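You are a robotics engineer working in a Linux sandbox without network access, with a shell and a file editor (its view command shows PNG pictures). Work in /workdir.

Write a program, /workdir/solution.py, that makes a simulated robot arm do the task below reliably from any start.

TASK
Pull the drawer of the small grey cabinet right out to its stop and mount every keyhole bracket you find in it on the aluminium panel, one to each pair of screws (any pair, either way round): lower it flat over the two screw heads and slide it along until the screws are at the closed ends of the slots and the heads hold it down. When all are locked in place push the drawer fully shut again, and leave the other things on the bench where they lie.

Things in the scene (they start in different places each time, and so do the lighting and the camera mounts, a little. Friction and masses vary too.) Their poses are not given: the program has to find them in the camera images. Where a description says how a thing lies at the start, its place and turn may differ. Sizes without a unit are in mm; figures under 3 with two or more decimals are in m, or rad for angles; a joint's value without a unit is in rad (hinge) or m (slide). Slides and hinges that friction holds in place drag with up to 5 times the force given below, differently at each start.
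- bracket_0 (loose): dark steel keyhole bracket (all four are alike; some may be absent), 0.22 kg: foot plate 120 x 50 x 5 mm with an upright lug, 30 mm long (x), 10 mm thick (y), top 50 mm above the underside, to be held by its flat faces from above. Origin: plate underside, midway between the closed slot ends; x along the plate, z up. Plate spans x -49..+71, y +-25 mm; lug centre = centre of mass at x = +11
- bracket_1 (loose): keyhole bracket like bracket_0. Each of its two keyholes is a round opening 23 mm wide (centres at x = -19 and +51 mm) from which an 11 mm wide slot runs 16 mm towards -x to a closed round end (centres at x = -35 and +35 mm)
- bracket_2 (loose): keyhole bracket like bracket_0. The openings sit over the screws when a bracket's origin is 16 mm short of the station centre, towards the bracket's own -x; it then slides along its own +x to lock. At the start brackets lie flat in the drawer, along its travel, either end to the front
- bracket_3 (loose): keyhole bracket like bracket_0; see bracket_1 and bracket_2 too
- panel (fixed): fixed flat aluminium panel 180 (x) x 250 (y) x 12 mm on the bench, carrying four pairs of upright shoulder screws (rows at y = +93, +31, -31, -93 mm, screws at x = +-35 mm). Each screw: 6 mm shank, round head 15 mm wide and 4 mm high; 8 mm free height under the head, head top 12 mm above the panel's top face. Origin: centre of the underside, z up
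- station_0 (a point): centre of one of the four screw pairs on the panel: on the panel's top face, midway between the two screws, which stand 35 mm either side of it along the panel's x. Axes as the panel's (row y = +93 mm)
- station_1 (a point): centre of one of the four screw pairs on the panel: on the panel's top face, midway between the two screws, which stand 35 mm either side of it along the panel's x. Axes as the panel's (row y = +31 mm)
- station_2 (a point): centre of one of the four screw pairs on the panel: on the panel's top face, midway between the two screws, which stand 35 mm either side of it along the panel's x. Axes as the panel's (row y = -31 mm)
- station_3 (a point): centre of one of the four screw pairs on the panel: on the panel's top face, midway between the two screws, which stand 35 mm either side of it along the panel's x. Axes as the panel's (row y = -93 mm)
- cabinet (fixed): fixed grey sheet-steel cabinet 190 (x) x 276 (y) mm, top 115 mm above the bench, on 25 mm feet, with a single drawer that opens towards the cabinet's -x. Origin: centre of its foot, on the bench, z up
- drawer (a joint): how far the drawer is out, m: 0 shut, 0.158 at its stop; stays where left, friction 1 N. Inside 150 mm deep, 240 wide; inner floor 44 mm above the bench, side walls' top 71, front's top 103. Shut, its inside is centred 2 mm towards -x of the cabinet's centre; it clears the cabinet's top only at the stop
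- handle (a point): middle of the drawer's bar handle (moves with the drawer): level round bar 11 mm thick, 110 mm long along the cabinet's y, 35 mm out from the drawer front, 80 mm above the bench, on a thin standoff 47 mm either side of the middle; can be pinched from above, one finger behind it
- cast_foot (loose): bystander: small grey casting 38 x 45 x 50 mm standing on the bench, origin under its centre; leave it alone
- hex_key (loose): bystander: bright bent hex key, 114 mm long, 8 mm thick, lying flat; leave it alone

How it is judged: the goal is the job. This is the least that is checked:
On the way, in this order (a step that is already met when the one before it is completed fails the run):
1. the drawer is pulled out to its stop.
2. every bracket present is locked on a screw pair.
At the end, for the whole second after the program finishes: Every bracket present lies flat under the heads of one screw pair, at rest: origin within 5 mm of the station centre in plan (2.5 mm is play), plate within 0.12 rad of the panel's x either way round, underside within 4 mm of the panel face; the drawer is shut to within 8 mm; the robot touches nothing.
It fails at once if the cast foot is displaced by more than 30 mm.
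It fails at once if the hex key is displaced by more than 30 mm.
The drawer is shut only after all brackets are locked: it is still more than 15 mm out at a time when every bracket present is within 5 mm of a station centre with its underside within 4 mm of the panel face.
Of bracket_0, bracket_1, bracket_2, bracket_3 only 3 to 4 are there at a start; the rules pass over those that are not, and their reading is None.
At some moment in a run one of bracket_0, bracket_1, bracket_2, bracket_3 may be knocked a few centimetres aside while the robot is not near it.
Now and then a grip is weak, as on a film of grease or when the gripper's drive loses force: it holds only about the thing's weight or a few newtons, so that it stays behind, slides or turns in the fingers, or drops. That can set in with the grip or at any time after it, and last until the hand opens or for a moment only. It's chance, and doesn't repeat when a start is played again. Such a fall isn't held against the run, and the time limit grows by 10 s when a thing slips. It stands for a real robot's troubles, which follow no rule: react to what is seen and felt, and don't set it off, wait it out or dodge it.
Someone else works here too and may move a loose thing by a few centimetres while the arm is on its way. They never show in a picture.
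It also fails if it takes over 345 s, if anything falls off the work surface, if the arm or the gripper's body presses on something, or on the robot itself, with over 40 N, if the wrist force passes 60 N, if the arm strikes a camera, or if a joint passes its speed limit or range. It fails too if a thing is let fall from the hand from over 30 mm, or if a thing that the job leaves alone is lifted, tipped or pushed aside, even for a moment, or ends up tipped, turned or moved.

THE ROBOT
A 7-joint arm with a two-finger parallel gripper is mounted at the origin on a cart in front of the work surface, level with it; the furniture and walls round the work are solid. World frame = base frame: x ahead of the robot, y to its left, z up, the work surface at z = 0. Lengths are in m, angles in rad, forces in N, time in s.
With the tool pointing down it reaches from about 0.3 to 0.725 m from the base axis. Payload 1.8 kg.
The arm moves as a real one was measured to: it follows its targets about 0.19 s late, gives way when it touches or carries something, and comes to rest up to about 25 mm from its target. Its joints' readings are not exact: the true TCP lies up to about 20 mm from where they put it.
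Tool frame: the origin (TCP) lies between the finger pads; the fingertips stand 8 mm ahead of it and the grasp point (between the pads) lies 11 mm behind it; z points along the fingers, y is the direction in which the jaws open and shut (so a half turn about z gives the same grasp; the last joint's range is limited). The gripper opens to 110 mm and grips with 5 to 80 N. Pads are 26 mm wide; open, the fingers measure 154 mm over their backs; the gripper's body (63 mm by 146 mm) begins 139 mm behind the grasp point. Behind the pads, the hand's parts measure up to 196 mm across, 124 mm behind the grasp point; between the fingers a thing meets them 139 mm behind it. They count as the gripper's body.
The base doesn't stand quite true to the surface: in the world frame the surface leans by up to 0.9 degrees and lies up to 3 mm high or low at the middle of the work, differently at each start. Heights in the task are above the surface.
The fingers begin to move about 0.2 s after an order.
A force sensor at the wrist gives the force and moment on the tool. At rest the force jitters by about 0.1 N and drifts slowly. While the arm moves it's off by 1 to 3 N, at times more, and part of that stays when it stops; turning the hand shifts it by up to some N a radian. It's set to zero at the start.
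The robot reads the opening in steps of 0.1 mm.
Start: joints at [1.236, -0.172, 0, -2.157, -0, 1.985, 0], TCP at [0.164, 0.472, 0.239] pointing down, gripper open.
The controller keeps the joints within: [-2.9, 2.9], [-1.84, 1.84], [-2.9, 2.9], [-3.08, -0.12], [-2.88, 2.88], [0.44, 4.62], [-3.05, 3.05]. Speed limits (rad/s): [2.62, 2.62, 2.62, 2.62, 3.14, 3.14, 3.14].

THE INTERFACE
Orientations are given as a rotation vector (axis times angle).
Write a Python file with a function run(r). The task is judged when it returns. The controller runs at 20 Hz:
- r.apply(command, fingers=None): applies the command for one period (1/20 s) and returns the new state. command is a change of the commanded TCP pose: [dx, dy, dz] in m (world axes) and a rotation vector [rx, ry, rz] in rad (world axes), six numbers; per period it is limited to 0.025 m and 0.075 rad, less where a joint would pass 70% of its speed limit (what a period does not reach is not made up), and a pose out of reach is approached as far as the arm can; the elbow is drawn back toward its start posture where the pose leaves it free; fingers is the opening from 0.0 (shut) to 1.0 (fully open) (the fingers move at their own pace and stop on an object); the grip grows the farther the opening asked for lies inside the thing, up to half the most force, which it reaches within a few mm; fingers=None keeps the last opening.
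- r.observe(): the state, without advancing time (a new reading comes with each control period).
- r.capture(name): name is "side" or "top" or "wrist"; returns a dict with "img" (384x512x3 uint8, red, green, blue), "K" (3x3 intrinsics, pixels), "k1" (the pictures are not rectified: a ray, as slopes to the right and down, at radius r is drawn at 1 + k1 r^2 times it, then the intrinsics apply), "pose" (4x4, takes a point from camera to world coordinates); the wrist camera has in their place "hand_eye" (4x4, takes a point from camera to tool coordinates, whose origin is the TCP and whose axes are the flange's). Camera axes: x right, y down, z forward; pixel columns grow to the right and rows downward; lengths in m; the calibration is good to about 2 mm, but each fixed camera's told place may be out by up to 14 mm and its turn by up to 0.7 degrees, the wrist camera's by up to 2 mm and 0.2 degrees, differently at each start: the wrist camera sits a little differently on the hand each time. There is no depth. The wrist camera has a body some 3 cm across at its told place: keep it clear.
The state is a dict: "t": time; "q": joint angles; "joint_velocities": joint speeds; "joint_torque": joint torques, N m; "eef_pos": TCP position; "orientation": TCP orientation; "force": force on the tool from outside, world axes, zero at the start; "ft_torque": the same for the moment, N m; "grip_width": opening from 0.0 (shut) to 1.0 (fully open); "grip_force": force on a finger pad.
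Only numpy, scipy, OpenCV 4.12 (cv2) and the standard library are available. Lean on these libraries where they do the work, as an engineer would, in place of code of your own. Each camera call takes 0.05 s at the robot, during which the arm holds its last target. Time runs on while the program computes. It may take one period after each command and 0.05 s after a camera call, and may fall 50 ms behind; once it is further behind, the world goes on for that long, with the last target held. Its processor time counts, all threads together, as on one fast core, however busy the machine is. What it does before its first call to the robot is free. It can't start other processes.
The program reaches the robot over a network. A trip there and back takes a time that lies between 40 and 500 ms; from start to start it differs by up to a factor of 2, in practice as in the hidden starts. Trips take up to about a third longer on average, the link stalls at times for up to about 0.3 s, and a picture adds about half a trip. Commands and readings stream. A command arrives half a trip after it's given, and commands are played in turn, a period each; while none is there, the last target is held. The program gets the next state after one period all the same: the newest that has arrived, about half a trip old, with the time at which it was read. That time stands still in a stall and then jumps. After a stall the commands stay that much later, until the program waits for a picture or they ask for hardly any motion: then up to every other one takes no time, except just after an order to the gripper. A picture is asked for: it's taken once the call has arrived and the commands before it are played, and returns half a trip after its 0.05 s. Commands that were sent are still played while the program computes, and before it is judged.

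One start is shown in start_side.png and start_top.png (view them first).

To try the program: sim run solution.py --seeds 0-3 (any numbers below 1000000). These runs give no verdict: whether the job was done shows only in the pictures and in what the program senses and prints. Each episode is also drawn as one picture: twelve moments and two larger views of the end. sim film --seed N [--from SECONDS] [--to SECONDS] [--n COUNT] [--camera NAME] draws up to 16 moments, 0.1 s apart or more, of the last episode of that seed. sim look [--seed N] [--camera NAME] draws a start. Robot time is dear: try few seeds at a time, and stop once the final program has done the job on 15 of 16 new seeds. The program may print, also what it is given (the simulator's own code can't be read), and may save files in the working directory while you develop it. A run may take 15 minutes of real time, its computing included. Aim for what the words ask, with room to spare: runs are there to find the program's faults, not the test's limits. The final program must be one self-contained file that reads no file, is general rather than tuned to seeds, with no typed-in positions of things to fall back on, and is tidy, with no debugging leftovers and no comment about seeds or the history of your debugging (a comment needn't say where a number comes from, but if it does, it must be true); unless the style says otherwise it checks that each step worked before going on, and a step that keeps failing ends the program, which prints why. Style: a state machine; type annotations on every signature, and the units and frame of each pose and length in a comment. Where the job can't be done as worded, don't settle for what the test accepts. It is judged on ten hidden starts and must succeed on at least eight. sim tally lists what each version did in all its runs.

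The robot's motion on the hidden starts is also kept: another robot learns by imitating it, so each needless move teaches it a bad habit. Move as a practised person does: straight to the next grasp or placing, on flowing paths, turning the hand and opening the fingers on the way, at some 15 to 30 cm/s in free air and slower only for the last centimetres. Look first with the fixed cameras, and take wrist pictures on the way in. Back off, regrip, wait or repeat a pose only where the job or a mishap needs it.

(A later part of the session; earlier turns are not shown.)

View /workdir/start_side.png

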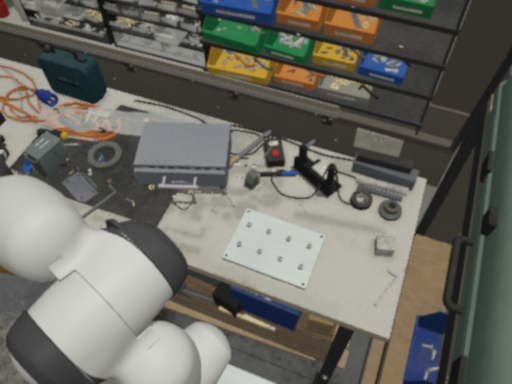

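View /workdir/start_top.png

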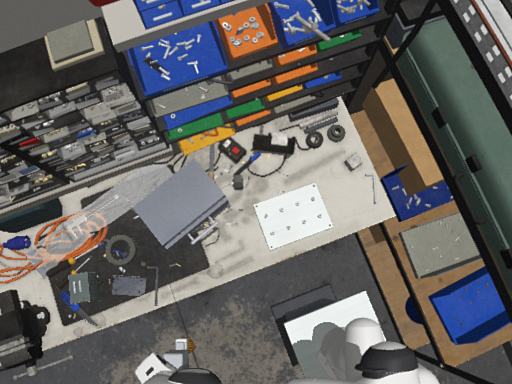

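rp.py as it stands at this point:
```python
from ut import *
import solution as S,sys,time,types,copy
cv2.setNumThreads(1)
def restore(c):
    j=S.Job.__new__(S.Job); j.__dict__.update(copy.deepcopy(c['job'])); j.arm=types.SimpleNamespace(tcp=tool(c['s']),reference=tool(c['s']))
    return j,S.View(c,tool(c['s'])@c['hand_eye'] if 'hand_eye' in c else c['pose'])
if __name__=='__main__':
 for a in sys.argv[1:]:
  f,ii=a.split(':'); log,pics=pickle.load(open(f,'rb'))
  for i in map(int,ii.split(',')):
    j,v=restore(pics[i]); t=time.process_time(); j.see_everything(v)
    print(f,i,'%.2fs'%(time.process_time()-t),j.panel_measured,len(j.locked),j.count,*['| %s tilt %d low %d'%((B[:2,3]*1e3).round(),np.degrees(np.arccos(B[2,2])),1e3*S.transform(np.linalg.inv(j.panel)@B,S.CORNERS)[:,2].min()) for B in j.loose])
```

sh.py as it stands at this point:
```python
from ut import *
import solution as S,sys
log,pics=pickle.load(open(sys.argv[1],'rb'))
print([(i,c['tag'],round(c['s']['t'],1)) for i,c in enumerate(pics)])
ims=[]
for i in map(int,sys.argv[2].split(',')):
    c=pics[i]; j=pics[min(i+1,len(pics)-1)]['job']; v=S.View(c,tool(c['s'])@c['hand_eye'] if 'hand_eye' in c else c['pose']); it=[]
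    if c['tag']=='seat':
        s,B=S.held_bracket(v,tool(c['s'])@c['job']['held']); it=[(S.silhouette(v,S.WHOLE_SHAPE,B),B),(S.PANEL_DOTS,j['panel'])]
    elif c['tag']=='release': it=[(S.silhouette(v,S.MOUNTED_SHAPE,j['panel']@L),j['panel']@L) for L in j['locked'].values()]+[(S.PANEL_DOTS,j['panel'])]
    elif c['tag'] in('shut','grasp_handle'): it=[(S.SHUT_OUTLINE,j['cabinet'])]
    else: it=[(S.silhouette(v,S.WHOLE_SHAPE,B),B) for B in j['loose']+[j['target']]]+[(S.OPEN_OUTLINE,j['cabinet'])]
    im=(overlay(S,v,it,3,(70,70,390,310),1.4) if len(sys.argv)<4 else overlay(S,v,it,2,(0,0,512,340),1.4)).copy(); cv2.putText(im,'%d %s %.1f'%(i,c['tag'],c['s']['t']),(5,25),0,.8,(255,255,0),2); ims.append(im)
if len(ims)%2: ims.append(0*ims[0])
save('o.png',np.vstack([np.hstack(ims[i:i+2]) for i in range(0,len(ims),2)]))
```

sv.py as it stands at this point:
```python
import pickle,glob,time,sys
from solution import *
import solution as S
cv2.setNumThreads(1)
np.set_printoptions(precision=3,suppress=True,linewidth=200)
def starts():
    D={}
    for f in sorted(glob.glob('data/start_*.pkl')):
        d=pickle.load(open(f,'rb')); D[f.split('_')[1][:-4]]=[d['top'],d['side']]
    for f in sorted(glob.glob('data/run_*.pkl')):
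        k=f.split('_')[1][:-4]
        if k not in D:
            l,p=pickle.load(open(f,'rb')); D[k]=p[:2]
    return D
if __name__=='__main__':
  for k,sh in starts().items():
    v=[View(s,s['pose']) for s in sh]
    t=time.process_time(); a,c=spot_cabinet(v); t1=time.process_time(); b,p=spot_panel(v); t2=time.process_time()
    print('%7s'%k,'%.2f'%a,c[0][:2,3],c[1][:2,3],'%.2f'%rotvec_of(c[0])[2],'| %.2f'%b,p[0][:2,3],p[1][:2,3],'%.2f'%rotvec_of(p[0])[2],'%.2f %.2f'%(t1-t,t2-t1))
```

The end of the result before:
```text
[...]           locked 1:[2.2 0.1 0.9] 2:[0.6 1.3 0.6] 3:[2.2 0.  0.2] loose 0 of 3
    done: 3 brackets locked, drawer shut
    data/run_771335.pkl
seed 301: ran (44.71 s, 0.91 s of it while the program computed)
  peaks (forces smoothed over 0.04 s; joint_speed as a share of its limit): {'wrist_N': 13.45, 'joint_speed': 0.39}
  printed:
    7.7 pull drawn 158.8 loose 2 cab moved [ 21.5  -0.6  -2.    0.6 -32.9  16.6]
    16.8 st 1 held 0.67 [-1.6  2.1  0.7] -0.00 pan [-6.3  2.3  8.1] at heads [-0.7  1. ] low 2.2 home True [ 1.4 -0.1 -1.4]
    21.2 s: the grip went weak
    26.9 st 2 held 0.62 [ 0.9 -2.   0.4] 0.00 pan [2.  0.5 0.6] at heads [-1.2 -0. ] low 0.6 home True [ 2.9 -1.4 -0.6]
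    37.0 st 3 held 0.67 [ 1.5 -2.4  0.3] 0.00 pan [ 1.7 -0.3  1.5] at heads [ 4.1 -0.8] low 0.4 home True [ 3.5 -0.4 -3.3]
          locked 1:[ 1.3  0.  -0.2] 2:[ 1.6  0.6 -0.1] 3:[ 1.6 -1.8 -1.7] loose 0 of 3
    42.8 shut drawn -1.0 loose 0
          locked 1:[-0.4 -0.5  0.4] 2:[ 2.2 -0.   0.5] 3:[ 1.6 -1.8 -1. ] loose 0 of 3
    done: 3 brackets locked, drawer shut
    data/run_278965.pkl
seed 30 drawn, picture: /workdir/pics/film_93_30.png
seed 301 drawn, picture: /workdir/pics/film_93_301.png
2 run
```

```bash
cd /workdir && cat > dr.py <<'EOF'
from rp import *
np.set_printoptions(precision=1,suppress=True,linewidth=200)
for f in sys.argv[1:]:
  log,pics=pickle.load(open(f,'rb')); print(f)
  for i,c in enumerate(pics):
    j,v=restore(c)
    if c['tag'] in('pull','approach'):
        c0=j.cabinet
        if c['tag']!='pull': j.see_cabinet(v,S.OPEN_OUTLINE)
        F=S.flat_brackets(v,j.cabinet@S.pose(S.OPEN_FLOOR),S.DRAWER_HALF_SIZE)
        print(i,c['tag'],S.twist_between(c0,j.cabinet)*1e3,[(round(s,2),((S.inv(j.cabinet@S.pose(S.OPEN_FLOOR))@b)[:3,3]*1e3).round().tolist()) for s,b in F])
EOF
python3 dr.py data/run_278965.pkl data/run_771335.pkl;  python3 sh.py data/run_278965.pkl 2,3,4,9 w >/dev/null
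```

View /workdir/o.png

```text
data/run_278965.pkl
3 pull [0. 0. 0. 0. 0. 0.] [(0.6, [-0.0, -27.0, 13.0]), (0.72, [-1.0, -26.0, 15.0]), (0.44, [1.0, -94.0, 2.0]), (0.15, [2.0, 29.0, -0.0]), (0.03, [8.0, 14.0, 3.0]), (0.05, [12.0, 14.0, 1.0])]
4 approach [-5.   6.3 -0.2 -6.4 13.9  2.5] [(0.67, [-1.0, -97.0, 7.0]), (0.63, [6.0, 23.0, 8.0]), (0.48, [6.0, -37.0, 9.0]), (0.48, [6.0, -37.0, 10.0])]
6 approach [  1.5 -10.    0.1   0.3  -0.5   1. ] [(0.69, [6.0, 32.0, 10.0]), (0.71, [6.0, 32.0, 10.0]), (0.57, [-1.0, -88.0, 10.0]), (0.57, [-1.0, -88.0, 10.0])]
8 approach [ 0.3  8.3 -0.1 -0.8  2.2  0.2] [(0.49, [7.0, 25.0, 10.0]), (0.49, [7.0, 25.0, 10.0])]
data/run_771335.pkl
3 pull [0. 0. 0. 0. 0. 0.] [(0.6, [-3.0, -81.0, 2.0]), (0.66, [4.0, 35.0, 5.0]), (0.72, [0.0, -19.0, 6.0]), (0.72, [0.0, -19.0, 6.0]), (0.17, [4.0, 41.0, 1.0]), (0.64, [4.0, 36.0, 6.0])]
4 approach [-3.3 -0.9 -0.  -0.   0.1 -7.8] [(0.75, [2.0, -27.0, -0.0]), (0.62, [-3.0, -87.0, -1.0]), (0.83, [6.0, 29.0, -2.0]), (0.83, [6.0, 29.0, -2.0]), (0.63, [-3.0, -87.0, -1.0])]
6 approach [  2.9   1.    2.1   6.1 -11.7   0.4] [(0.6, [1.0, -27.0, -1.0]), (0.79, [5.0, 28.0, -1.0]), (0.61, [2.0, -27.0, -1.0]), (0.08, [-63.0, 12.0, 1.0]), (0.14, [11.0, -0.0, -2.0]), (0.03, [23.0, 108.0, -1.0])]
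8 approach [ 1.9  1.6  1.6  1.3 -6.2  1.6] [(0.66, [5.0, 29.0, -1.0]), (0.65, [5.0, 28.0, -1.0]), (0.08, [-63.0, 68.0, 0.0])]
```

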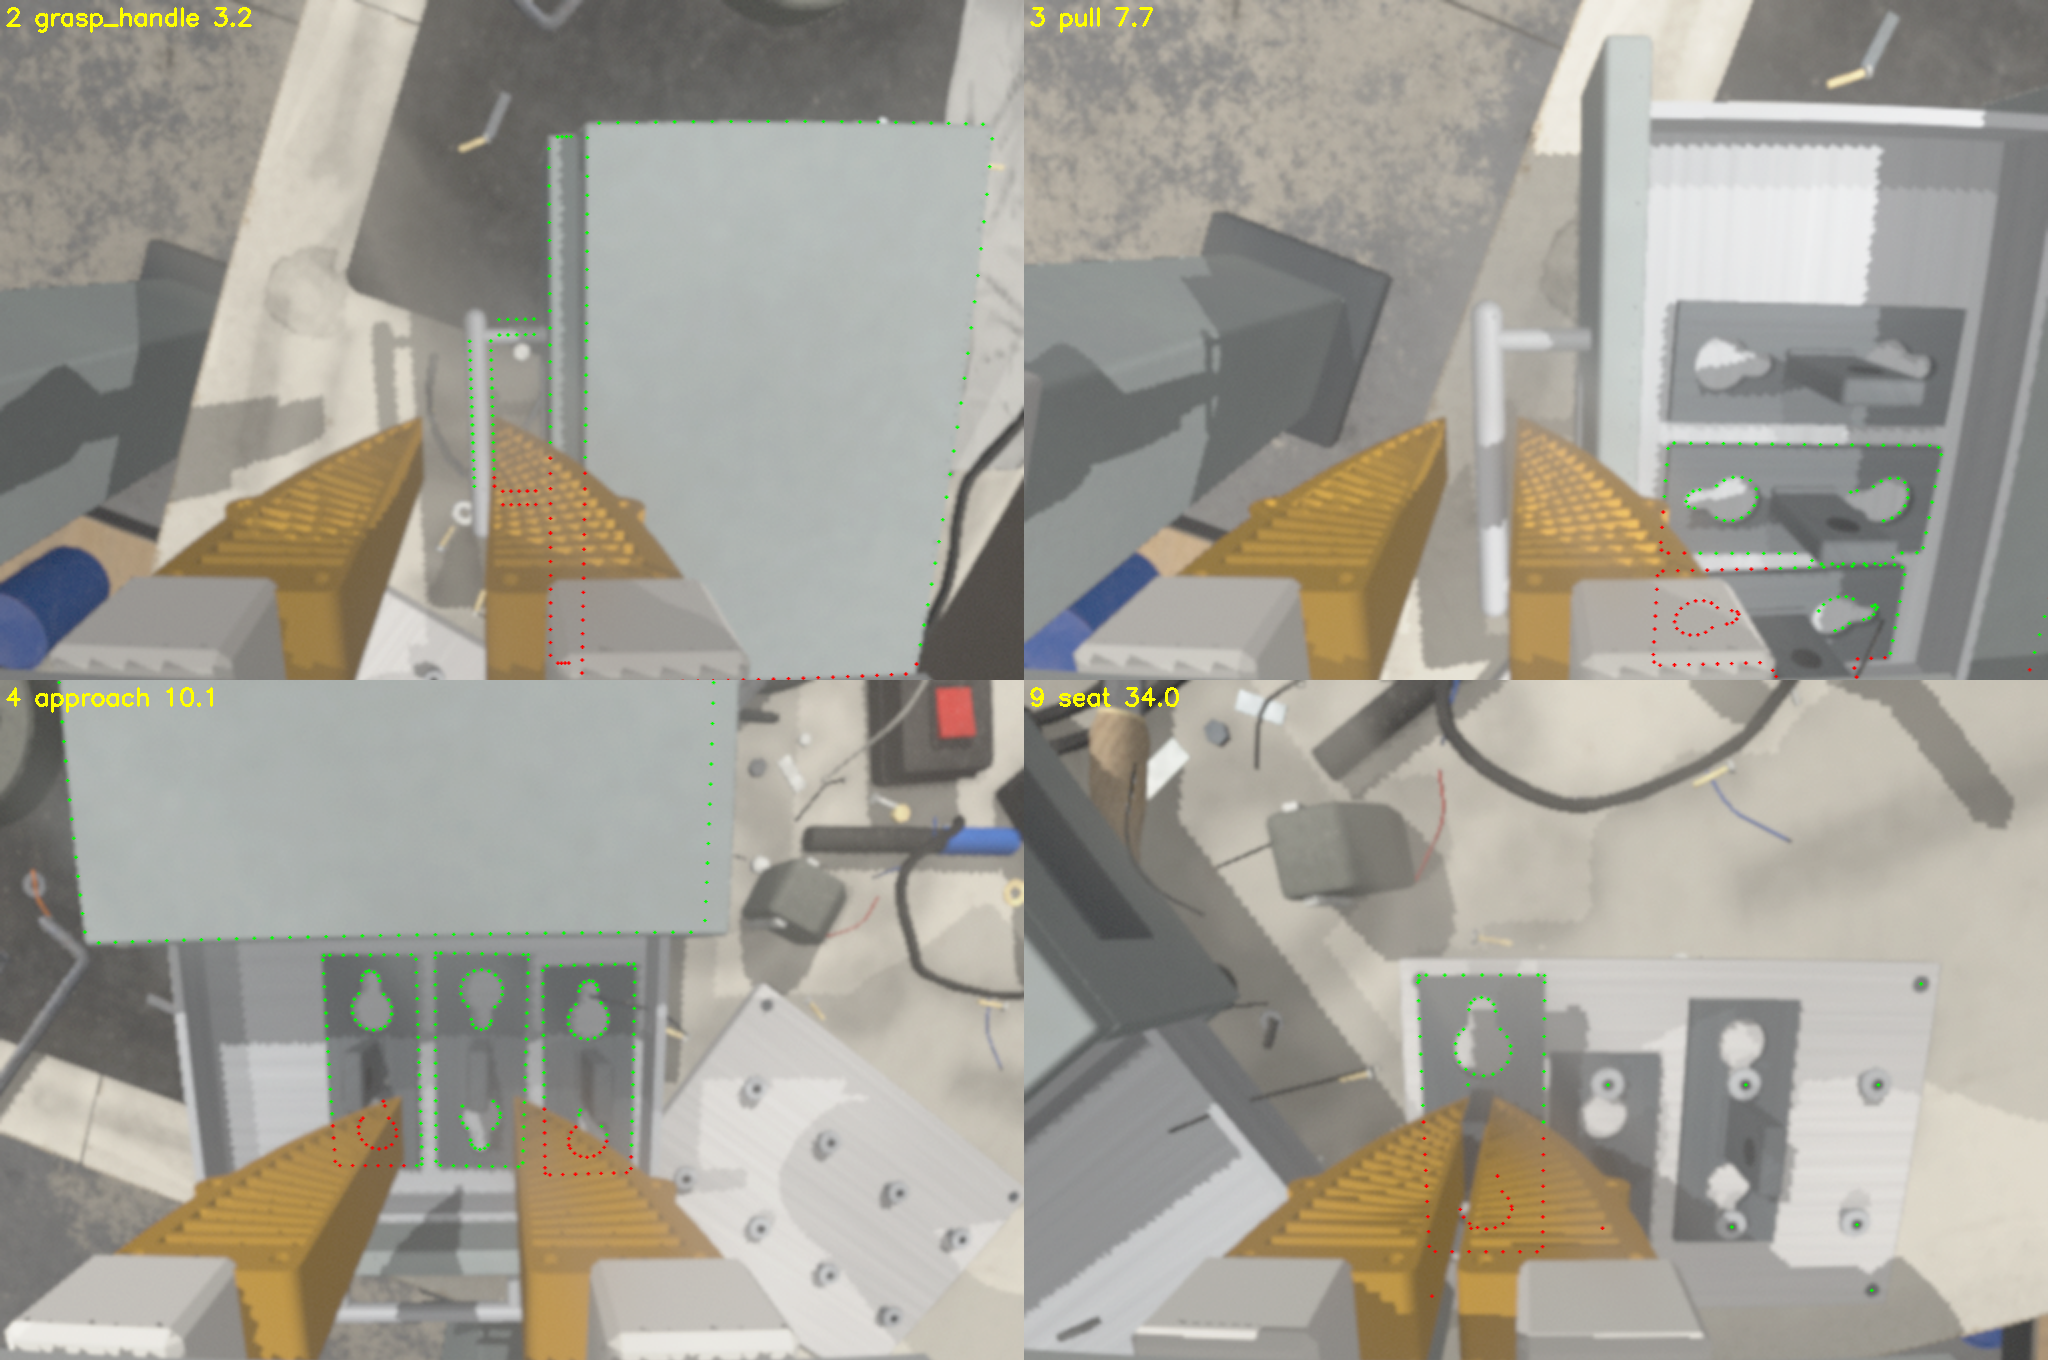

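```bash
cd /workdir && cat > sv7.py <<'EOF'
from sv import *
np.set_printoptions(precision=0)
def V(x): return View(x,pose(x['s']['eef_pos'],x['s']['orientation'])@x['hand_eye'])
def around(frame, rises): return [frame @ pose(UP * rise, UP * yaw) for rise in rises for yaw in (-0.035, 0, 0.035)]
T=[]
for k in ('278965','277779','942669','771335'):
    x=pickle.load(open('data/run_%s.pkl'%k,'rb'))[1][2]; view=V(x); guess=x['job']['cabinet']; o=SHUT_OUTLINE; print(k,x['k1'],x['s']['joint_velocities']*1e3)
    G=[g for a,b in product((-.025,.025),repeat=2) for g in around(guess@pose((a,b,0)),(-.015,0,.015))]
    rough=search(view,o,G,.027,.003)[1]; print(' rough',twist_between(guess,rough)*1e3); F=[]
    for rise in np.linspace(-0.02, 0.02, 7):
        s0,closer = search(view, o, around(rough, [rise]), 0.02, 0.002)
        s,c=fit(view, o, closer, (0.01, 0.01, 0.009, 0.012, 0.012, 0.05), (5, 3, 2, 1.5)); m=match(view,o,c[None])[0]
        print('  %.2f'%s0,twist_between(guess,closer)*1e3,'%.2f %.2f'%(s,m),twist_between(guess,c)*1e3,(transform(c,HANDLE)-transform(guess,HANDLE))*1e3); F.append((s*m,c))
EOF
python3 sv7.py
```

```text
278965 -0.06149085098837919 [-48.  -2.  66.  21. -18. -16.   0.]
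 rough [20.  0.  0.  0.  0. 35.]
  0.52 [ 17.   1. -20.   0.   0.   0.] 0.53 0.57 [ 18.   1. -13.  -3.   2.  17.] [ 19.  -1. -12.]
  0.57 [ 17.   1. -13.   0.   0.   0.] 0.56 0.58 [ 18.   1. -12.  -4.  -1.  17.] [ 19.  -1. -12.]
  0.57 [18. -1. -7.  0.  0.  0.] 0.62 0.63 [ 21.  -1.  -2.   1. -33.  17.] [20. -3. -6.]
  0.65 [18. -1.  0.  0.  0. 35.] 0.62 0.63 [ 21.  -1.  -2.   1. -33.  17.] [20. -3. -6.]
  0.63 [18. -1.  7.  0.  0. 35.] 0.57 0.66 [ 22.  -3.   1. -21. -36.  23.] [21. -4. -2.]
  0.57 [19. -3. 13.  0.  0. 35.] 0.54 0.63 [ 25.  -3.  10.   2. -61.  17.] [21. -5.  2.]
  0.49 [18. -5. 20.  0.  0. 35.] 0.54 0.56 [ 20.  -5.  14.  -7. -32.  19.] [19. -7. 10.]
277779 -0.06149085098837919 [-53.   0.  63.  12. -15.  -8.  -0.]
 rough [ 10. -11.  15.   0.   0.   0.]
  0.57 [11. -6. -5.  0.  0.  0.] 0.57 0.69 [13. -7.  5. -5. -0. 14.] [14. -8.  5.]
  0.62 [12. -8.  2.  0.  0.  0.] 0.77 0.69 [  8. -10.  10. -20.  33.  10.] [ 11. -10.  15.]
  0.66 [12. -8.  8.  0.  0.  0.] 0.77 0.69 [  8. -10.  10. -21.  32.   9.] [ 11. -10.  15.]
  0.64 [ 12. -10.  15.   0.   0.   0.] 0.62 0.66 [ 11. -11.  18.  -9.   7.   9.] [ 12. -11.  19.]
  0.59 [14. -9. 22.  0.  0. 35.] 0.60 0.63 [ 12. -11.  20.  -9.   4.  12.] [ 12. -12.  21.]
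  0.56 [14. -9. 28.  0.  0. 35.] 0.62 0.64 [ 14. -12.  30.  -3. -19.  14.] [ 13. -14.  27.]
  0.57 [ 13. -12.  35.   0.   0.  35.] 0.65 0.62 [ 16. -12.  33.   7. -35.  10.] [ 13. -14.  28.]
942669 -0.06149085098837919 [-33.   1.  45.  19. -15. -13.   1.]
 rough [ 10. -15.  15.   0.   0.  35.]
  0.44 [15. -9. -5.  0.  0. 70.] 0.42 0.54 [ 17.  -9.   2.  25. -11.  63.] [ 18. -20.  -1.]
  0.49 [ 15. -11.   2.   0.   0.  70.] 0.40 0.54 [ 17.  -9.   2.  24. -13.  62.] [ 18. -20.  -1.]
  0.61 [ 12. -14.   8.   0.   0.  35.] 0.72 0.63 [  9. -16.  11. -15.  19.  33.] [ 12. -19.  14.]
  0.54 [ 12. -14.  15.   0.   0.  35.] 0.54 0.58 [ 10. -14.  13.   7.   7.  30.] [ 12. -19.  14.]
  0.50 [ 10. -15.  22.   0.   0.  35.] 0.55 0.56 [ 12. -13.  21.  30.  -7.  32.] [ 12. -20.  19.]
  0.44 [  9. -19.  28.   0.   0.  -0.] 0.58 0.53 [ 12. -15.  21.   9.  -5.  36.] [ 13. -21.  20.]
  0.46 [  9. -19.  35.   0.   0.  35.] 0.54 0.49 [ 10. -18.  34.  11.   3.  34.] [ 11. -23.  34.]
771335 -0.06149085098837919 [-46.  -0.  55.  13. -13. -10.   0.]
 rough [21. -3. 15.  0.  0.  0.]
  0.42 [28.  1. -5.  0.  0. 35.] 0.38 0.52 [ 26.  -0.   2.   1. -13.  16.] [25. -2.  1.]
  0.53 [22. -1.  2.  0.  0.  0.] 0.62 0.62 [ 23.  -2.   5. -10.  -7.   9.] [23. -2.  5.]
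  0.59 [23. -3.  8.  0.  0.  0.] 0.61 0.62 [ 23.  -2.   5. -10.  -8.   9.] [23. -2.  5.]
  0.57 [21. -3. 15.  0.  0.  0.] 0.55 0.62 [ 25.  -2.   8.  -3. -18.   5.] [23. -2.  6.]
  0.53 [21. -3. 22.  0.  0.  0.] 0.53 0.63 [ 27.  -2.  15.   7. -41.   3.] [24. -3.  9.]
  0.53 [21. -8. 28.  0.  0.  0.] 0.51 0.53 [19. -6. 27.  5. 11. 10.] [21. -8. 28.]
  0.50 [21. -8. 35.  0.  0.  0.] 0.56 0.55 [ 25.  -7.  33.   7. -36.  10.] [22. -9. 28.]
```

```bash
cd /workdir && cat > sv8.py <<'EOF'
from sv import *
np.set_printoptions(precision=0,linewidth=250)
def V(x): return View(x,pose(x['s']['eef_pos'],x['s']['orientation'])@x['hand_eye'])
def around(frame, rises): return [frame @ pose(UP * rise, UP * yaw) for rise in rises for yaw in (-0.035, 0, 0.035)]
def seek(view,guess,o,tilt):
    G=[g for a,b in product((-.025,.025),repeat=2) for g in around(guess@pose((a,b,0)),(-.015,0,.015))]
    rough=search(view,o,G,.027,.003)[1]; F=[]
    for rise in np.linspace(-0.02, 0.02, 7):
        s0,closer = search(view, o, around(rough, [rise]), 0.02, 0.002)
        s,c=fit(view, o, closer, (0.01, 0.01, 0.009, tilt, tilt, 0.05), (5, 3, 2, 1.5)); m=match(view,o,c[None])[0]; F.append((s*m,c,s))
    return max(F,key=itemgetter(0))
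NEAR=TOP_OUTLINE[TOP_OUTLINE[:,0]<0.02]
ST=np.vstack([line((-127, y + s * 4, 80), (-107, y + s * 4, 80), (0, s, 0), 0, 2.5) for s in (-1, 1) for y in (-47, 47)])
VAR=[(SHUT_OUTLINE,.012),(SHUT_OUTLINE,.003),(np.vstack([SHUT_OUTLINE,ST]),.012),(np.vstack([NEAR,FRONT_OUTLINE]),.002),(np.vstack([NEAR,FRONT_OUTLINE,ST]),.002),(np.vstack([NEAR,FRONT_OUTLINE,ST]),.006)]
if __name__=='__main__':
  E=[]
  for f in sorted(glob.glob('data/run_*.pkl')):
    p=pickle.load(open(f,'rb'))[1]; x=p[2]; g=x['job']['cabinet']
    xs=[y for y in p if y['tag']=='shut' and y['name']=='wrist']
    if not xs: continue
    s,t,_=seek(V(xs[0]),g,SHUT_OUTLINE,.02); v=V(x)
    R=[seek(v,g,*a) for a in VAR]; e=np.array([transform(inv(t)@r[1],HANDLE)-HANDLE for r in R])*1e3; E.append(e)
    print('%7s %.2f'%(f[9:-4],s),twist_between(g,t)*1e3,'pan',rotvec_of(xs[0]['job']['panel'])[:2]*1e3,'ez',e[:,2],'ex',e[:,0],np.array([r[2] for r in R])*100)
  np.set_printoptions(precision=1); print(np.mean(E,0),np.std(E,0),np.max(np.abs(E),0),sep='\n')
EOF
python3 sv8.py
```

```text
 120507 0.51 [ 22.  -3.  13.  -9. -49.  39.] pan [  4. -23.] ez [7. 7. 7. 8. 8. 8.] ex [-1. -1. -1. -1. -1. -1.] [83. 83. 84. 87. 85. 86.]
 130348 0.32 [ 13.   5.  10. -10. -45.   3.] pan [  3. -34.] ez [6. 5. 6. 6. 6. 6.] ex [-0. -0. -0. -0. -0. -0.] [74. 71. 69. 69. 72. 73.]
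 143640 0.48 [17. 18.  4. 27. -2. 42.] pan [-18. -15.] ez [7. 7. 8. 8. 8. 8.] ex [-0. -0. -0. -0. -0. -0.] [87. 87. 89. 88. 88. 88.]
 164679 0.42 [ 16.  -9.  18.   1. -45.  30.] pan [ -2. -25.] ez [4. 5. 4. 4. 4. 4.] ex [-0. -1. -0. -1. -1. -1.] [80. 79. 79. 79. 72. 74.]
 166551 0.44 [  1. -17.  14. -39. -52.  -3.] pan [ -5. -21.] ez [ 1.  2.  7. -4.  1.  1.] ex [3. 2. 1. 2. 3. 3.] [66. 65. 64. 68. 65. 65.]
 193175 0.37 [ 27.  -3.  12.  35. -28.   7.] pan [ -4. -24.] ez [9. 9. 9. 9. 9. 9.] ex [-1. -1. -1. -1. -1. -1.] [84. 83. 85. 85. 86. 89.]
 254823 0.43 [ 18. -14.   9. -11. -44.  39.] pan [-19. -13.] ez [ 9. 11.  9.  9.  9.  9.] ex [-1. -1. -1. -1. -1. -1.] [83. 69. 84. 74. 78. 74.]
 277779 0.39 [ 14.  -3.  10. -10. -14.   8.] pan [-15. -13.] ez [ 6. -3.  7.  7. -1.  7.] ex [-3. -1. -3. -3. -1. -3.] [77. 61. 76. 70. 62. 68.]
 278965 0.40 [ 13.  15. -15.  20. -14.  22.] pan [  2. -11.] ez [11. 17. 18.  5.  5.  5.] ex [2. 2. 2. 1. 1. 1.] [62. 50. 51. 65. 61. 59.]
 280197 0.50 [ 10.  -7.  17. -10. -38.   9.] pan [ -9. -11.] ez [5. 6. 5. 2. 2. 2.] ex [-0. -0. -0. -0. -0. -0.] [63. 62. 68. 67. 72. 71.]
  29946 0.46 [ 16.   2.  13. -16. -39.   3.] pan [-18. -15.] ez [ 8. 10.  7.  7.  7.  7.] ex [-1. -2. -1. -2. -2. -2.] [65. 65. 61. 61. 56. 58.]
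 362615 0.47 [ 14. -15.  12.   5. -22.   9.] pan [-10. -10.] ez [4. 2. 4. 5. 5. 5.] ex [-0. -0. -0. -0. -0. -0.] [81. 72. 83. 84. 85. 86.]
 377601 0.49 [ 17.  -5.  16.  -3. -37.   0.] pan [ -2. -19.] ez [  3.   3.   5. -15.   4.   3.] ex [2. 2. 2. 4. 3. 3.] [64. 62. 69. 72. 70. 70.]
 437206 0.41 [ 26.  -2.  10.   1. -23.   3.] pan [ -3. -12.] ez [6. 4. 6. 5. 5. 5.] ex [-1. -0. -1. -1. -1. -1.] [75. 74. 74. 78. 78. 74.]
 443288 0.44 [ 15.  -6.  14. -11. -44.  34.] pan [ -5. -16.] ez [2. 2. 2. 3. 3. 3.] ex [2. 2. 2. 2. 2. 2.] [70. 72. 76. 71. 75. 78.]
 451425 0.39 [ 29.  -3.   9.  -6. -24.  24.] pan [-19. -10.] ez [5. 3. 5. 5. 5. 5.] ex [-0.  0. -0. -0. -0. -0.] [84. 81. 83. 83. 84. 84.]
  60339 0.45 [ 23.   2.  12.   0. -29.   4.] pan [-23. -19.] ez [6. 4. 6. 5. 5. 5.] ex [1. 1. 1. 1. 1. 1.] [68. 62. 63. 61. 63. 63.]
 771335 0.43 [ 25.   0.   7.  -4. -53.   2.] pan [-13. -39.] ez [4. 4. 4. 4. 5. 5.] ex [1. 1. 1. 1. 1. 1.] [62. 63. 61. 59. 58. 58.]
  84354 0.42 [ 18.  -7.  13.   9. -30.  36.] pan [ -2. -20.] ez [1. 3. 1. 1. 1. 1.] ex [-1. -1. -1. -1. -1. -1.] [72. 69. 68. 71. 66. 63.]
 939449 0.45 [ 22. -10.   8.  14. -34.  21.] pan [-16. -32.] ez [9. 9. 8. 9. 9. 9.] ex [-1. -1. -1. -1. -1. -1.] [76. 68. 76. 82. 77. 78.]
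 942669 0.53 [ 14. -14.   8. -14. -32.  27.] pan [-16. -28.] ez [9. 5. 9. 9. 9. 9.] ex [-1. -2. -1. -1. -1. -1.] [72. 64. 73. 65. 70. 73.]
 961967 0.46 [ 19. -11.   6. -19. -39. -12.] pan [-18. -29.] ez [  5.   3.   3. -10.   4.   3.] ex [4. 4. 4. 5. 4. 4.] [73. 73. 74. 78. 74. 76.]
 966313 0.43 [ 23. -10.  10. -11. -33.   4.] pan [-16. -24.] ez [1. 1. 0. 0. 0. 1.] ex [2. 2. 2. 2. 2. 2.] [85. 81. 85. 77. 78. 79.]
[[ 0.1 -3.5  5.6]
 [ 0.2 -3.6  5.2]
 [ 0.1 -3.7  6.1]
 [ 0.2 -2.9  3.6]
 [ 0.2 -3.4  4.8]
 [ 0.1 -3.4  5.2]]
[[1.6 2.8 2.9]
 [1.4 3.  4. ]
 [1.5 3.3 3.5]
 [1.9 2.9 5.9]
 [1.5 2.5 2.9]
 [1.6 2.5 2.7]]
[[ 3.7 14.6 11.5]
 [ 3.7 15.9 16.8]
 [ 3.7 17.3 17.9]
 [ 5.1 12.4 15.3]
 [ 3.7 12.4  9.3]
 [ 3.8 12.5  9.3]]
```

```bash
cd /workdir && cat > sv9.py <<'EOF'
from sv8 import *
p=pickle.load(open('data/run_278965.pkl','rb'))[1]; g=p[2]['job']['cabinet']; T=[]
sh=[y for y in p if y['tag']=='shut' and y['name']=='wrist'][0]
for x,o in ((p[2],SHUT_OUTLINE),(p[4],OPEN_OUTLINE),(p[8],OPEN_OUTLINE),(sh,SHUT_OUTLINE)):
    v=V(x); F=[]
    for rise,pitch,roll in product(np.linspace(-.01,.025,8),(-.04,-.02,0),(-.02,0)):
        s0,cl=search(v,o,[twisted(g,np.array([.02,0,rise,roll,pitch,.015]))],.015,.001)
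        s,c=fit(v,o,cl,(0.01, 0.01, 0.009, .012,.012, 0.05), (3, 2, 1.5)); m=match(v,o,c[None])[0]; F.append((s*m,s,m,c))
    F.sort(key=itemgetter(0),reverse=True); print(x['tag'])
    for f in F[:24:3]: print('  %.2f %.2f'%f[1:3],twist_between(g,f[3])*1e3,(transform(f[3],HANDLE)-transform(g,HANDLE))*1e3)
    if x is p[4]: c4=F[0][3]
    if x is sh: cs=F[0][3]
c2=search(V(p[2]),SHUT_OUTLINE,[c4],.008,.0005)[1]
for x,C in ((p[2],c2),(sh,cs)):
    im=cv2.resize(x['img'][:340,:,::-1],None,fx=3,fy=3,interpolation=cv2.INTER_CUBIC)
    for q in V(x).project(transform(C,SHUT_OUTLINE[:,:3])): cv2.circle(im,np.round((q*3+1)*16).astype(int),20,(0,0,255),-1,cv2.LINE_AA,4)
    T.append(im)
cv2.imwrite('o.png',np.vstack([T[0][100:],T[1][:600]]))
EOF
python3 sv9.py
```

View /workdir/o.png

```text
grasp_handle
  0.66 0.64 [ 26.  -5.   8. -24. -76.  13.] [21. -5. -0.]
  0.63 0.64 [ 24.  -2.   3.  -7. -53.  15.] [20. -4. -3.]
  0.62 0.63 [ 22.  -1.  -2.  -4. -39.  15.] [20. -3. -7.]
  0.62 0.62 [ 22.  -1.  -2.  -1. -38.  16.] [20. -3. -7.]
  0.61 0.63 [ 25.  -3.   9.   2. -71.  15.] [21. -5.  0.]
  0.59 0.63 [ 22.  -2.  -3. -17. -39.  14.] [20. -2. -7.]
  0.58 0.62 [ 24.  -2.   7.   2. -58.  16.] [21. -4. -1.]
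  0.58 0.60 [ 20.  -1.  -5. -13. -23.  17.] [19. -2. -8.]
approach
  0.92 0.71 [17. -1.  7.  2. -3. 20.] [18. -3.  6.]
  0.90 0.71 [ 18.  -1.   7.  -4. -12.  19.] [18. -3.  6.]
  0.90 0.70 [ 17.  -2.   8. -16.  -7.  19.] [18. -3.  7.]
  0.88 0.70 [ 17.  -2.   8. -16.  -8.  20.] [18. -3.  7.]
  0.84 0.68 [ 22. -12.  24. -22. -15.  20.] [ 22. -13.  23.]
  0.84 0.68 [ 23. -12.  24.  -8. -20.  20.] [ 22. -14.  22.]
  0.82 0.69 [ 23. -12.  24. -25. -28.  19.] [ 22. -12.  22.]
  0.81 0.68 [ 20.  -4.  13.  -8. -23.  19.] [20. -6. 11.]
approach
  0.88 0.72 [ 22.  -0.   9.  -1. -35.  19.] [20. -3.  5.]
  0.86 0.71 [ 21.  -2.   9. -18. -24.  19.] [20. -3.  7.]
  0.85 0.71 [19. -1.  8.  2. -4. 21.] [20. -3.  7.]
  0.86 0.69 [ 22.  -5.  15. -25. -29.  20.] [21. -5. 13.]
  0.83 0.72 [ 20.  -1.   8. -20. -19.  20.] [19. -2.  6.]
  0.83 0.71 [ 19.  -2.   9. -15. -11.  20.] [20. -3.  8.]
  0.84 0.70 [ 22.  -6.  19. -20. -21.  20.] [21. -7. 17.]
  0.83 0.69 [ 21.  -3.  14.  -2. -16.  20.] [21. -6. 12.]
shut
  0.67 0.57 [ 13.  14. -14.  14. -19.  21.] [ 13.  10. -17.]
  0.63 0.57 [ 15.  13. -11.  -5. -39.  20.] [ 13.  10. -16.]
  0.59 0.56 [ 15.  12. -11.  -8. -40.  20.] [ 13.  10. -16.]
  0.48 0.63 [ 20.   1.   7.  -2. -57.  18.] [17. -1.  0.]
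  0.51 0.58 [ 16.  -3.   9. -27. -19.  18.] [16. -3.  8.]
  0.46 0.64 [ 20.   1.   7.   1. -53.  18.] [17. -1.  0.]
  0.48 0.61 [ 25.   0.  19.   7. -89.  14.] [19. -2.  7.]
  0.43 0.65 [ 19.   1.   7.  10. -37.  14.] [17. -1.  2.]
```

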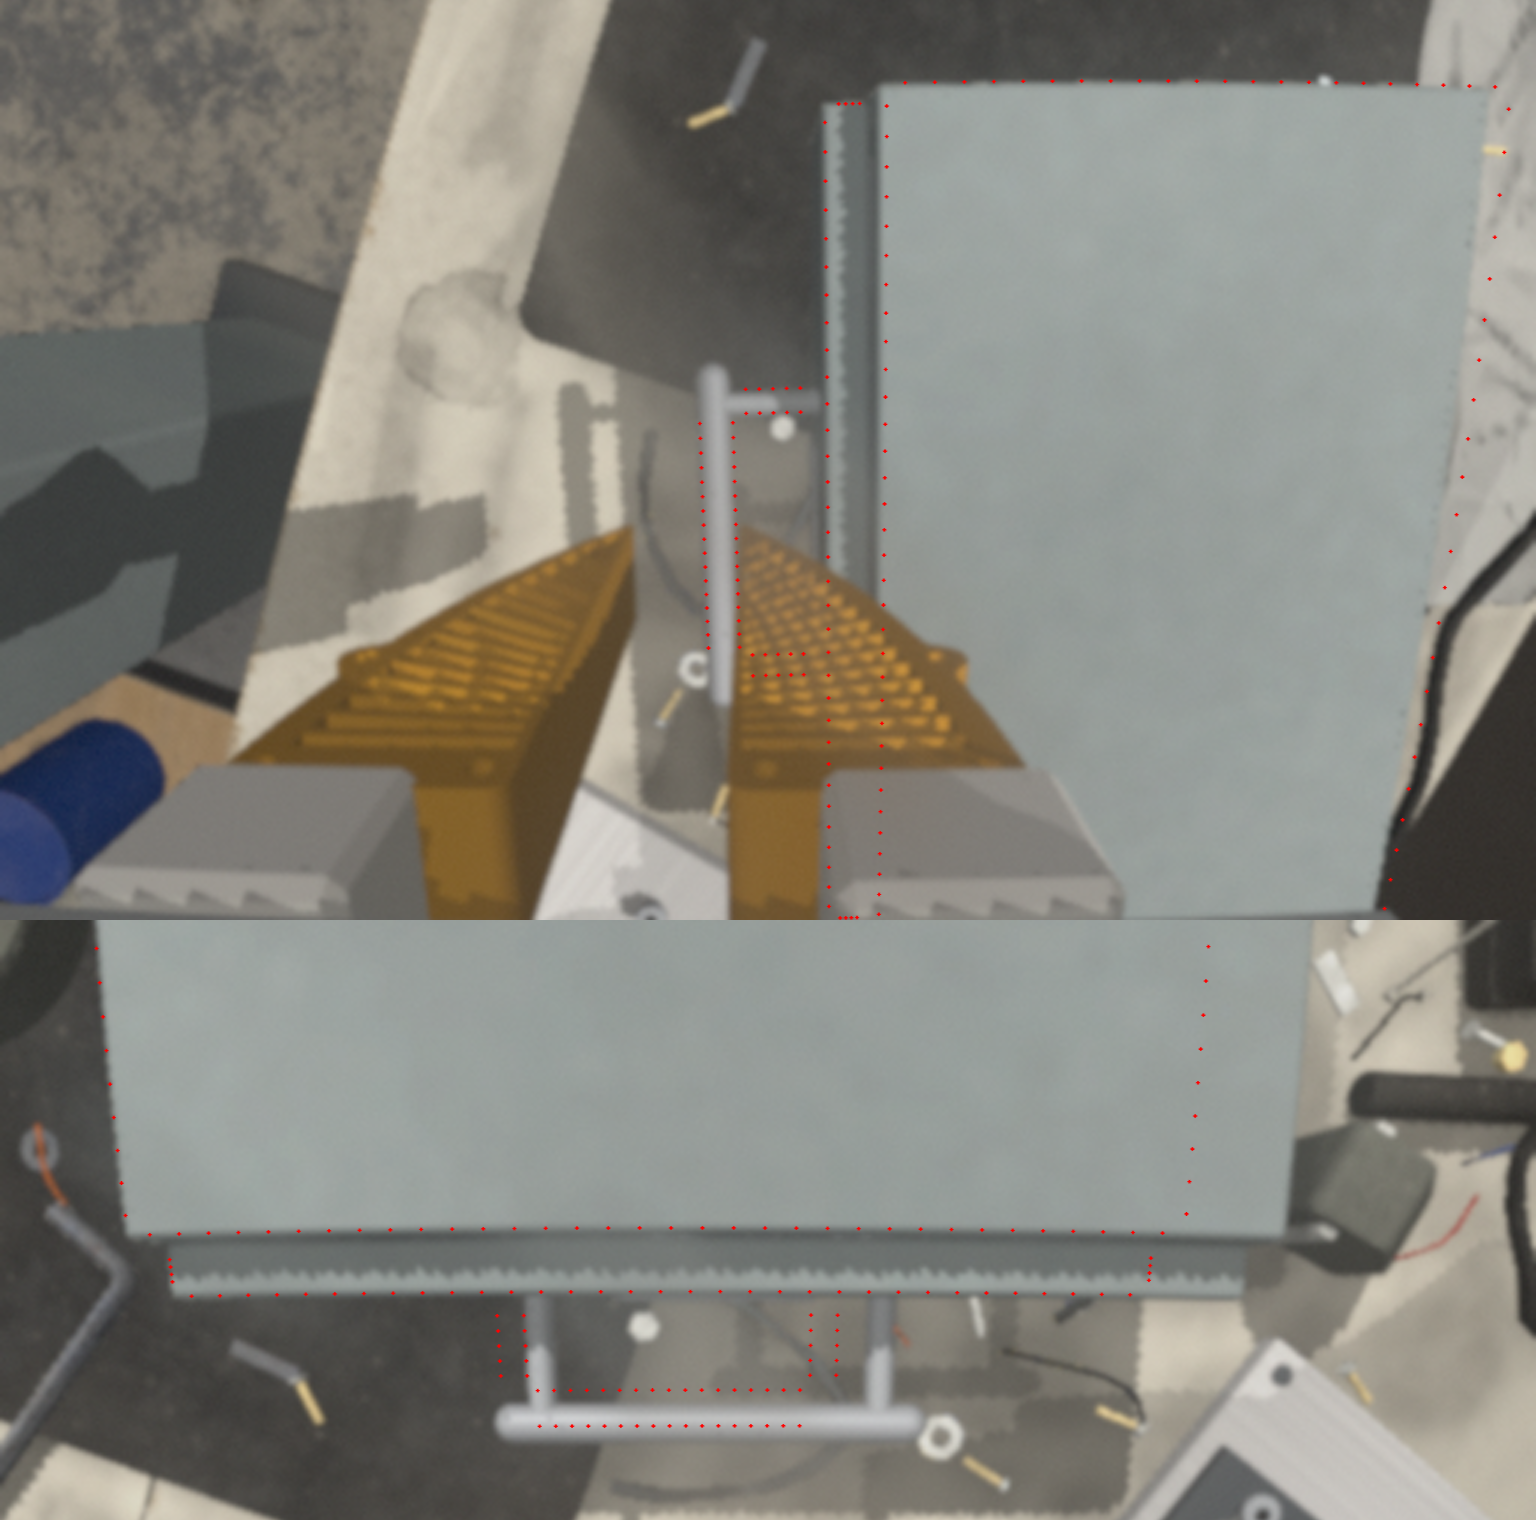

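```bash
cd /workdir && cat > sv10.py <<'EOF'
from sv8 import *
TR={}
for f in sorted(glob.glob('data/run_*.pkl')):
    p=pickle.load(open(f,'rb'))[1]; g=p[2]['job']['cabinet']
    if len(p)<8: continue
    tilt=rotvec_of(p[-1]['job']['panel']@pose(rotvec=-UP*rotvec_of(p[-1]['job']['panel'])[2]))[:2]; best=(0,)
    for x in p:
        c0=x['job']['cabinet']
        if x['tag']!='approach' or norm(transform(inv(c0),x['s']['eef_pos'])[:2]-OPEN_FLOOR[:2])>.045: continue
        v=V(x); l=pose(c0[:3,3],(*tilt,0))@pose(rotvec=UP*rotvec_of(c0)[2])
        s,c=search(v,OPEN_OUTLINE,[l@pose(UP*r,UP*y) for r in np.linspace(-.015,.015,16) for y in(-.006,0,.006)],.015,.001)
        s,c=fit(v,OPEN_OUTLINE,c,(.01,.01,.01,.002,.002,.05),(3,2,1.5)); s*=match(v,OPEN_OUTLINE,c[None])[0]
        if s>best[0]: best=(s,c)
    if not best[0]: continue
    c=best[1]; TR[f]=c; v=V(p[2]); o=np.vstack([NEAR,FRONT_OUTLINE,ST])
    c2=fit(v,o,search(v,o,[c],.008,.0005)[1],(.005,.005,.0005,.001,.001,.02),(2,1.5))[1]
    def scan(o,ax,rng): return rng[match(v,o,np.array([c2@pose(np.eye(3)[ax]*d/1e3) for d in rng])).argmax()]
    far=line((95,-132,115),(95,132,115),(1,0,0),0,4)
    print(f[9:-4],'%.2f'%best[0],twist_between(g,c)*1e3,twist_between(c,c2)*1e3,'far',95+scan(far,0,np.arange(-15,8,.5)),'vis %.1f'%v.sees(v.project(transform(c2,far[:,:3]))).mean(),
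      'front',-85+scan(line((-85,-132,115),(-85,132,115),(-1,0,0),-1),0,np.arange(-3,3,.25)),-101+scan(line((-101,-130,103),(-101,130,103),(-1,0,0),0),0,np.arange(-2,2,.25)))
pickle.dump(TR,open('truth.pkl','wb'))
EOF
python3 sv10.py
```

```text
120507 0.67 [ 22.  -3.  15.   3. -23.  39.] [-2. -3.  1. -0.  0.  6.] far 92.0 vis 0.5 front -84.5 -100.75
130348 0.74 [ 14.   3.  11.   1. -35.  -2.] [-1.  0.  0. -0.  0.  9.] far 91.5 vis 0.7 front -84.0 -100.75
143640 0.66 [ 20.  13.  11. -18. -15.  35.] [-0. -3.  0. -0.  0.  5.] far 92.0 vis 0.5 front -84.5 -100.75
164679 0.72 [ 16.  -9.  18.   1. -26.  29.] [-2. -2.  0. -0.  0.  5.] far 92.0 vis 0.6 front -85.0 -100.75
166551 0.83 [ -0. -17.  13.  -7. -21.   0.] [ 2. -1. -0. -0. -0.  3.] far 93.0 vis 0.9 front -84.75 -101.0
193175 0.74 [ 29.  -8.  17.  -3. -25.   6.] [-3.  1.  0. -0.  0.  2.] far 94.0 vis 0.4 front -85.0 -101.25
254823 0.70 [ 18. -15.  10. -17. -15.  39.] [-2. -1.  1. -0.  0. -0.] far 92.5 vis 0.9 front -83.5 -100.75
277779 0.72 [ 17.  -5.  11. -13. -14.   7.] [-2. -4. -0. -0. -0.  8.] far 100.5 vis 0.9 front -85.0 -101.75
278965 0.64 [ 18.  -1.   7.   1. -11.  19.] [ 1. -3.  0.  0.  0. -9.] far 94.0 vis 0.9 front -86.0 -100.25
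280197 0.69 [ 10.  -9.  16.  -9. -11.   7.] [-1. -2.  0.  0. -0.  0.] far 100.5 vis 0.8 front -85.5 -100.25
29946 0.61 [ 17.   1.  14. -15. -18.  -0.] [-3. -3.  0. -0.  0.  0.] far 94.0 vis 0.6 front -83.75 -100.75
362615 0.74 [ 12. -17.  13.  -9. -11.  12.] [ 2. -3.  0. -0.  0.  3.] far 91.0 vis 0.8 front -84.25 -100.75
377601 0.66 [ 17.  -6.  17.  -0. -20.   1.] [ 1.  1.  0. -0.  0. 11.] far 91.5 vis 0.5 front -85.25 -100.5
437206 0.62 [ 29.  -2.  13.  -4. -12.   1.] [-3. -0. -0. -0.  0.  5.] far 91.5 vis 0.5 front -85.0 -101.5
443288 0.59 [ 14.  -6.  15.  -7. -16.  33.] [ 1.  1. -0. -0. -0. 10.] far 91.0 vis 0.7 front -85.0 -100.0
451425 0.64 [ 30.  -5.  10. -19. -10.  24.] [-0. -2.  1. -0.  0.  4.] far 92.0 vis 0.5 front -84.75 -101.0
60339 0.68 [ 25.   1.  14. -24. -18.   3.] [-1. -2.  0. -0.  0.  9.] far 93.0 vis 0.9 front -84.75 -102.5
771335 0.59 [ 26.  -0.   9. -17. -38.   3.] [ 0. -3.  0.  0.  0. -5.] far 90.0 vis 0.9 front -84.5 -103.0
84354 0.67 [ 17.  -7.  15.  -4. -20.  38.] [-1. -0. -0. -0. -0.  1.] far 92.5 vis 0.7 front -84.5 -100.5
939449 0.56 [ 24. -14.  13. -19. -30.  17.] [-1. -1. -0. -0.  0.  3.] far 102.5 vis 0.6 front -84.75 -102.5
942669 0.68 [ 14. -16.   9. -16. -28.  27.] [ 1.  0.  1. -0.  1.  8.] far 92.5 vis 0.9 front -84.25 -102.5
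961967 0.72 [ 20. -12.   6. -20. -28. -11.] [ 2. -0.  0. -0.  0.  6.] far 91.5 vis 0.7 front -85.0 -100.75
966313 0.69 [ 24. -12.  11. -14. -26.   2.] [ 1.  0. -0. -0. -0.  6.] far 91.0 vis 0.6 front -84.75 -100.5
```

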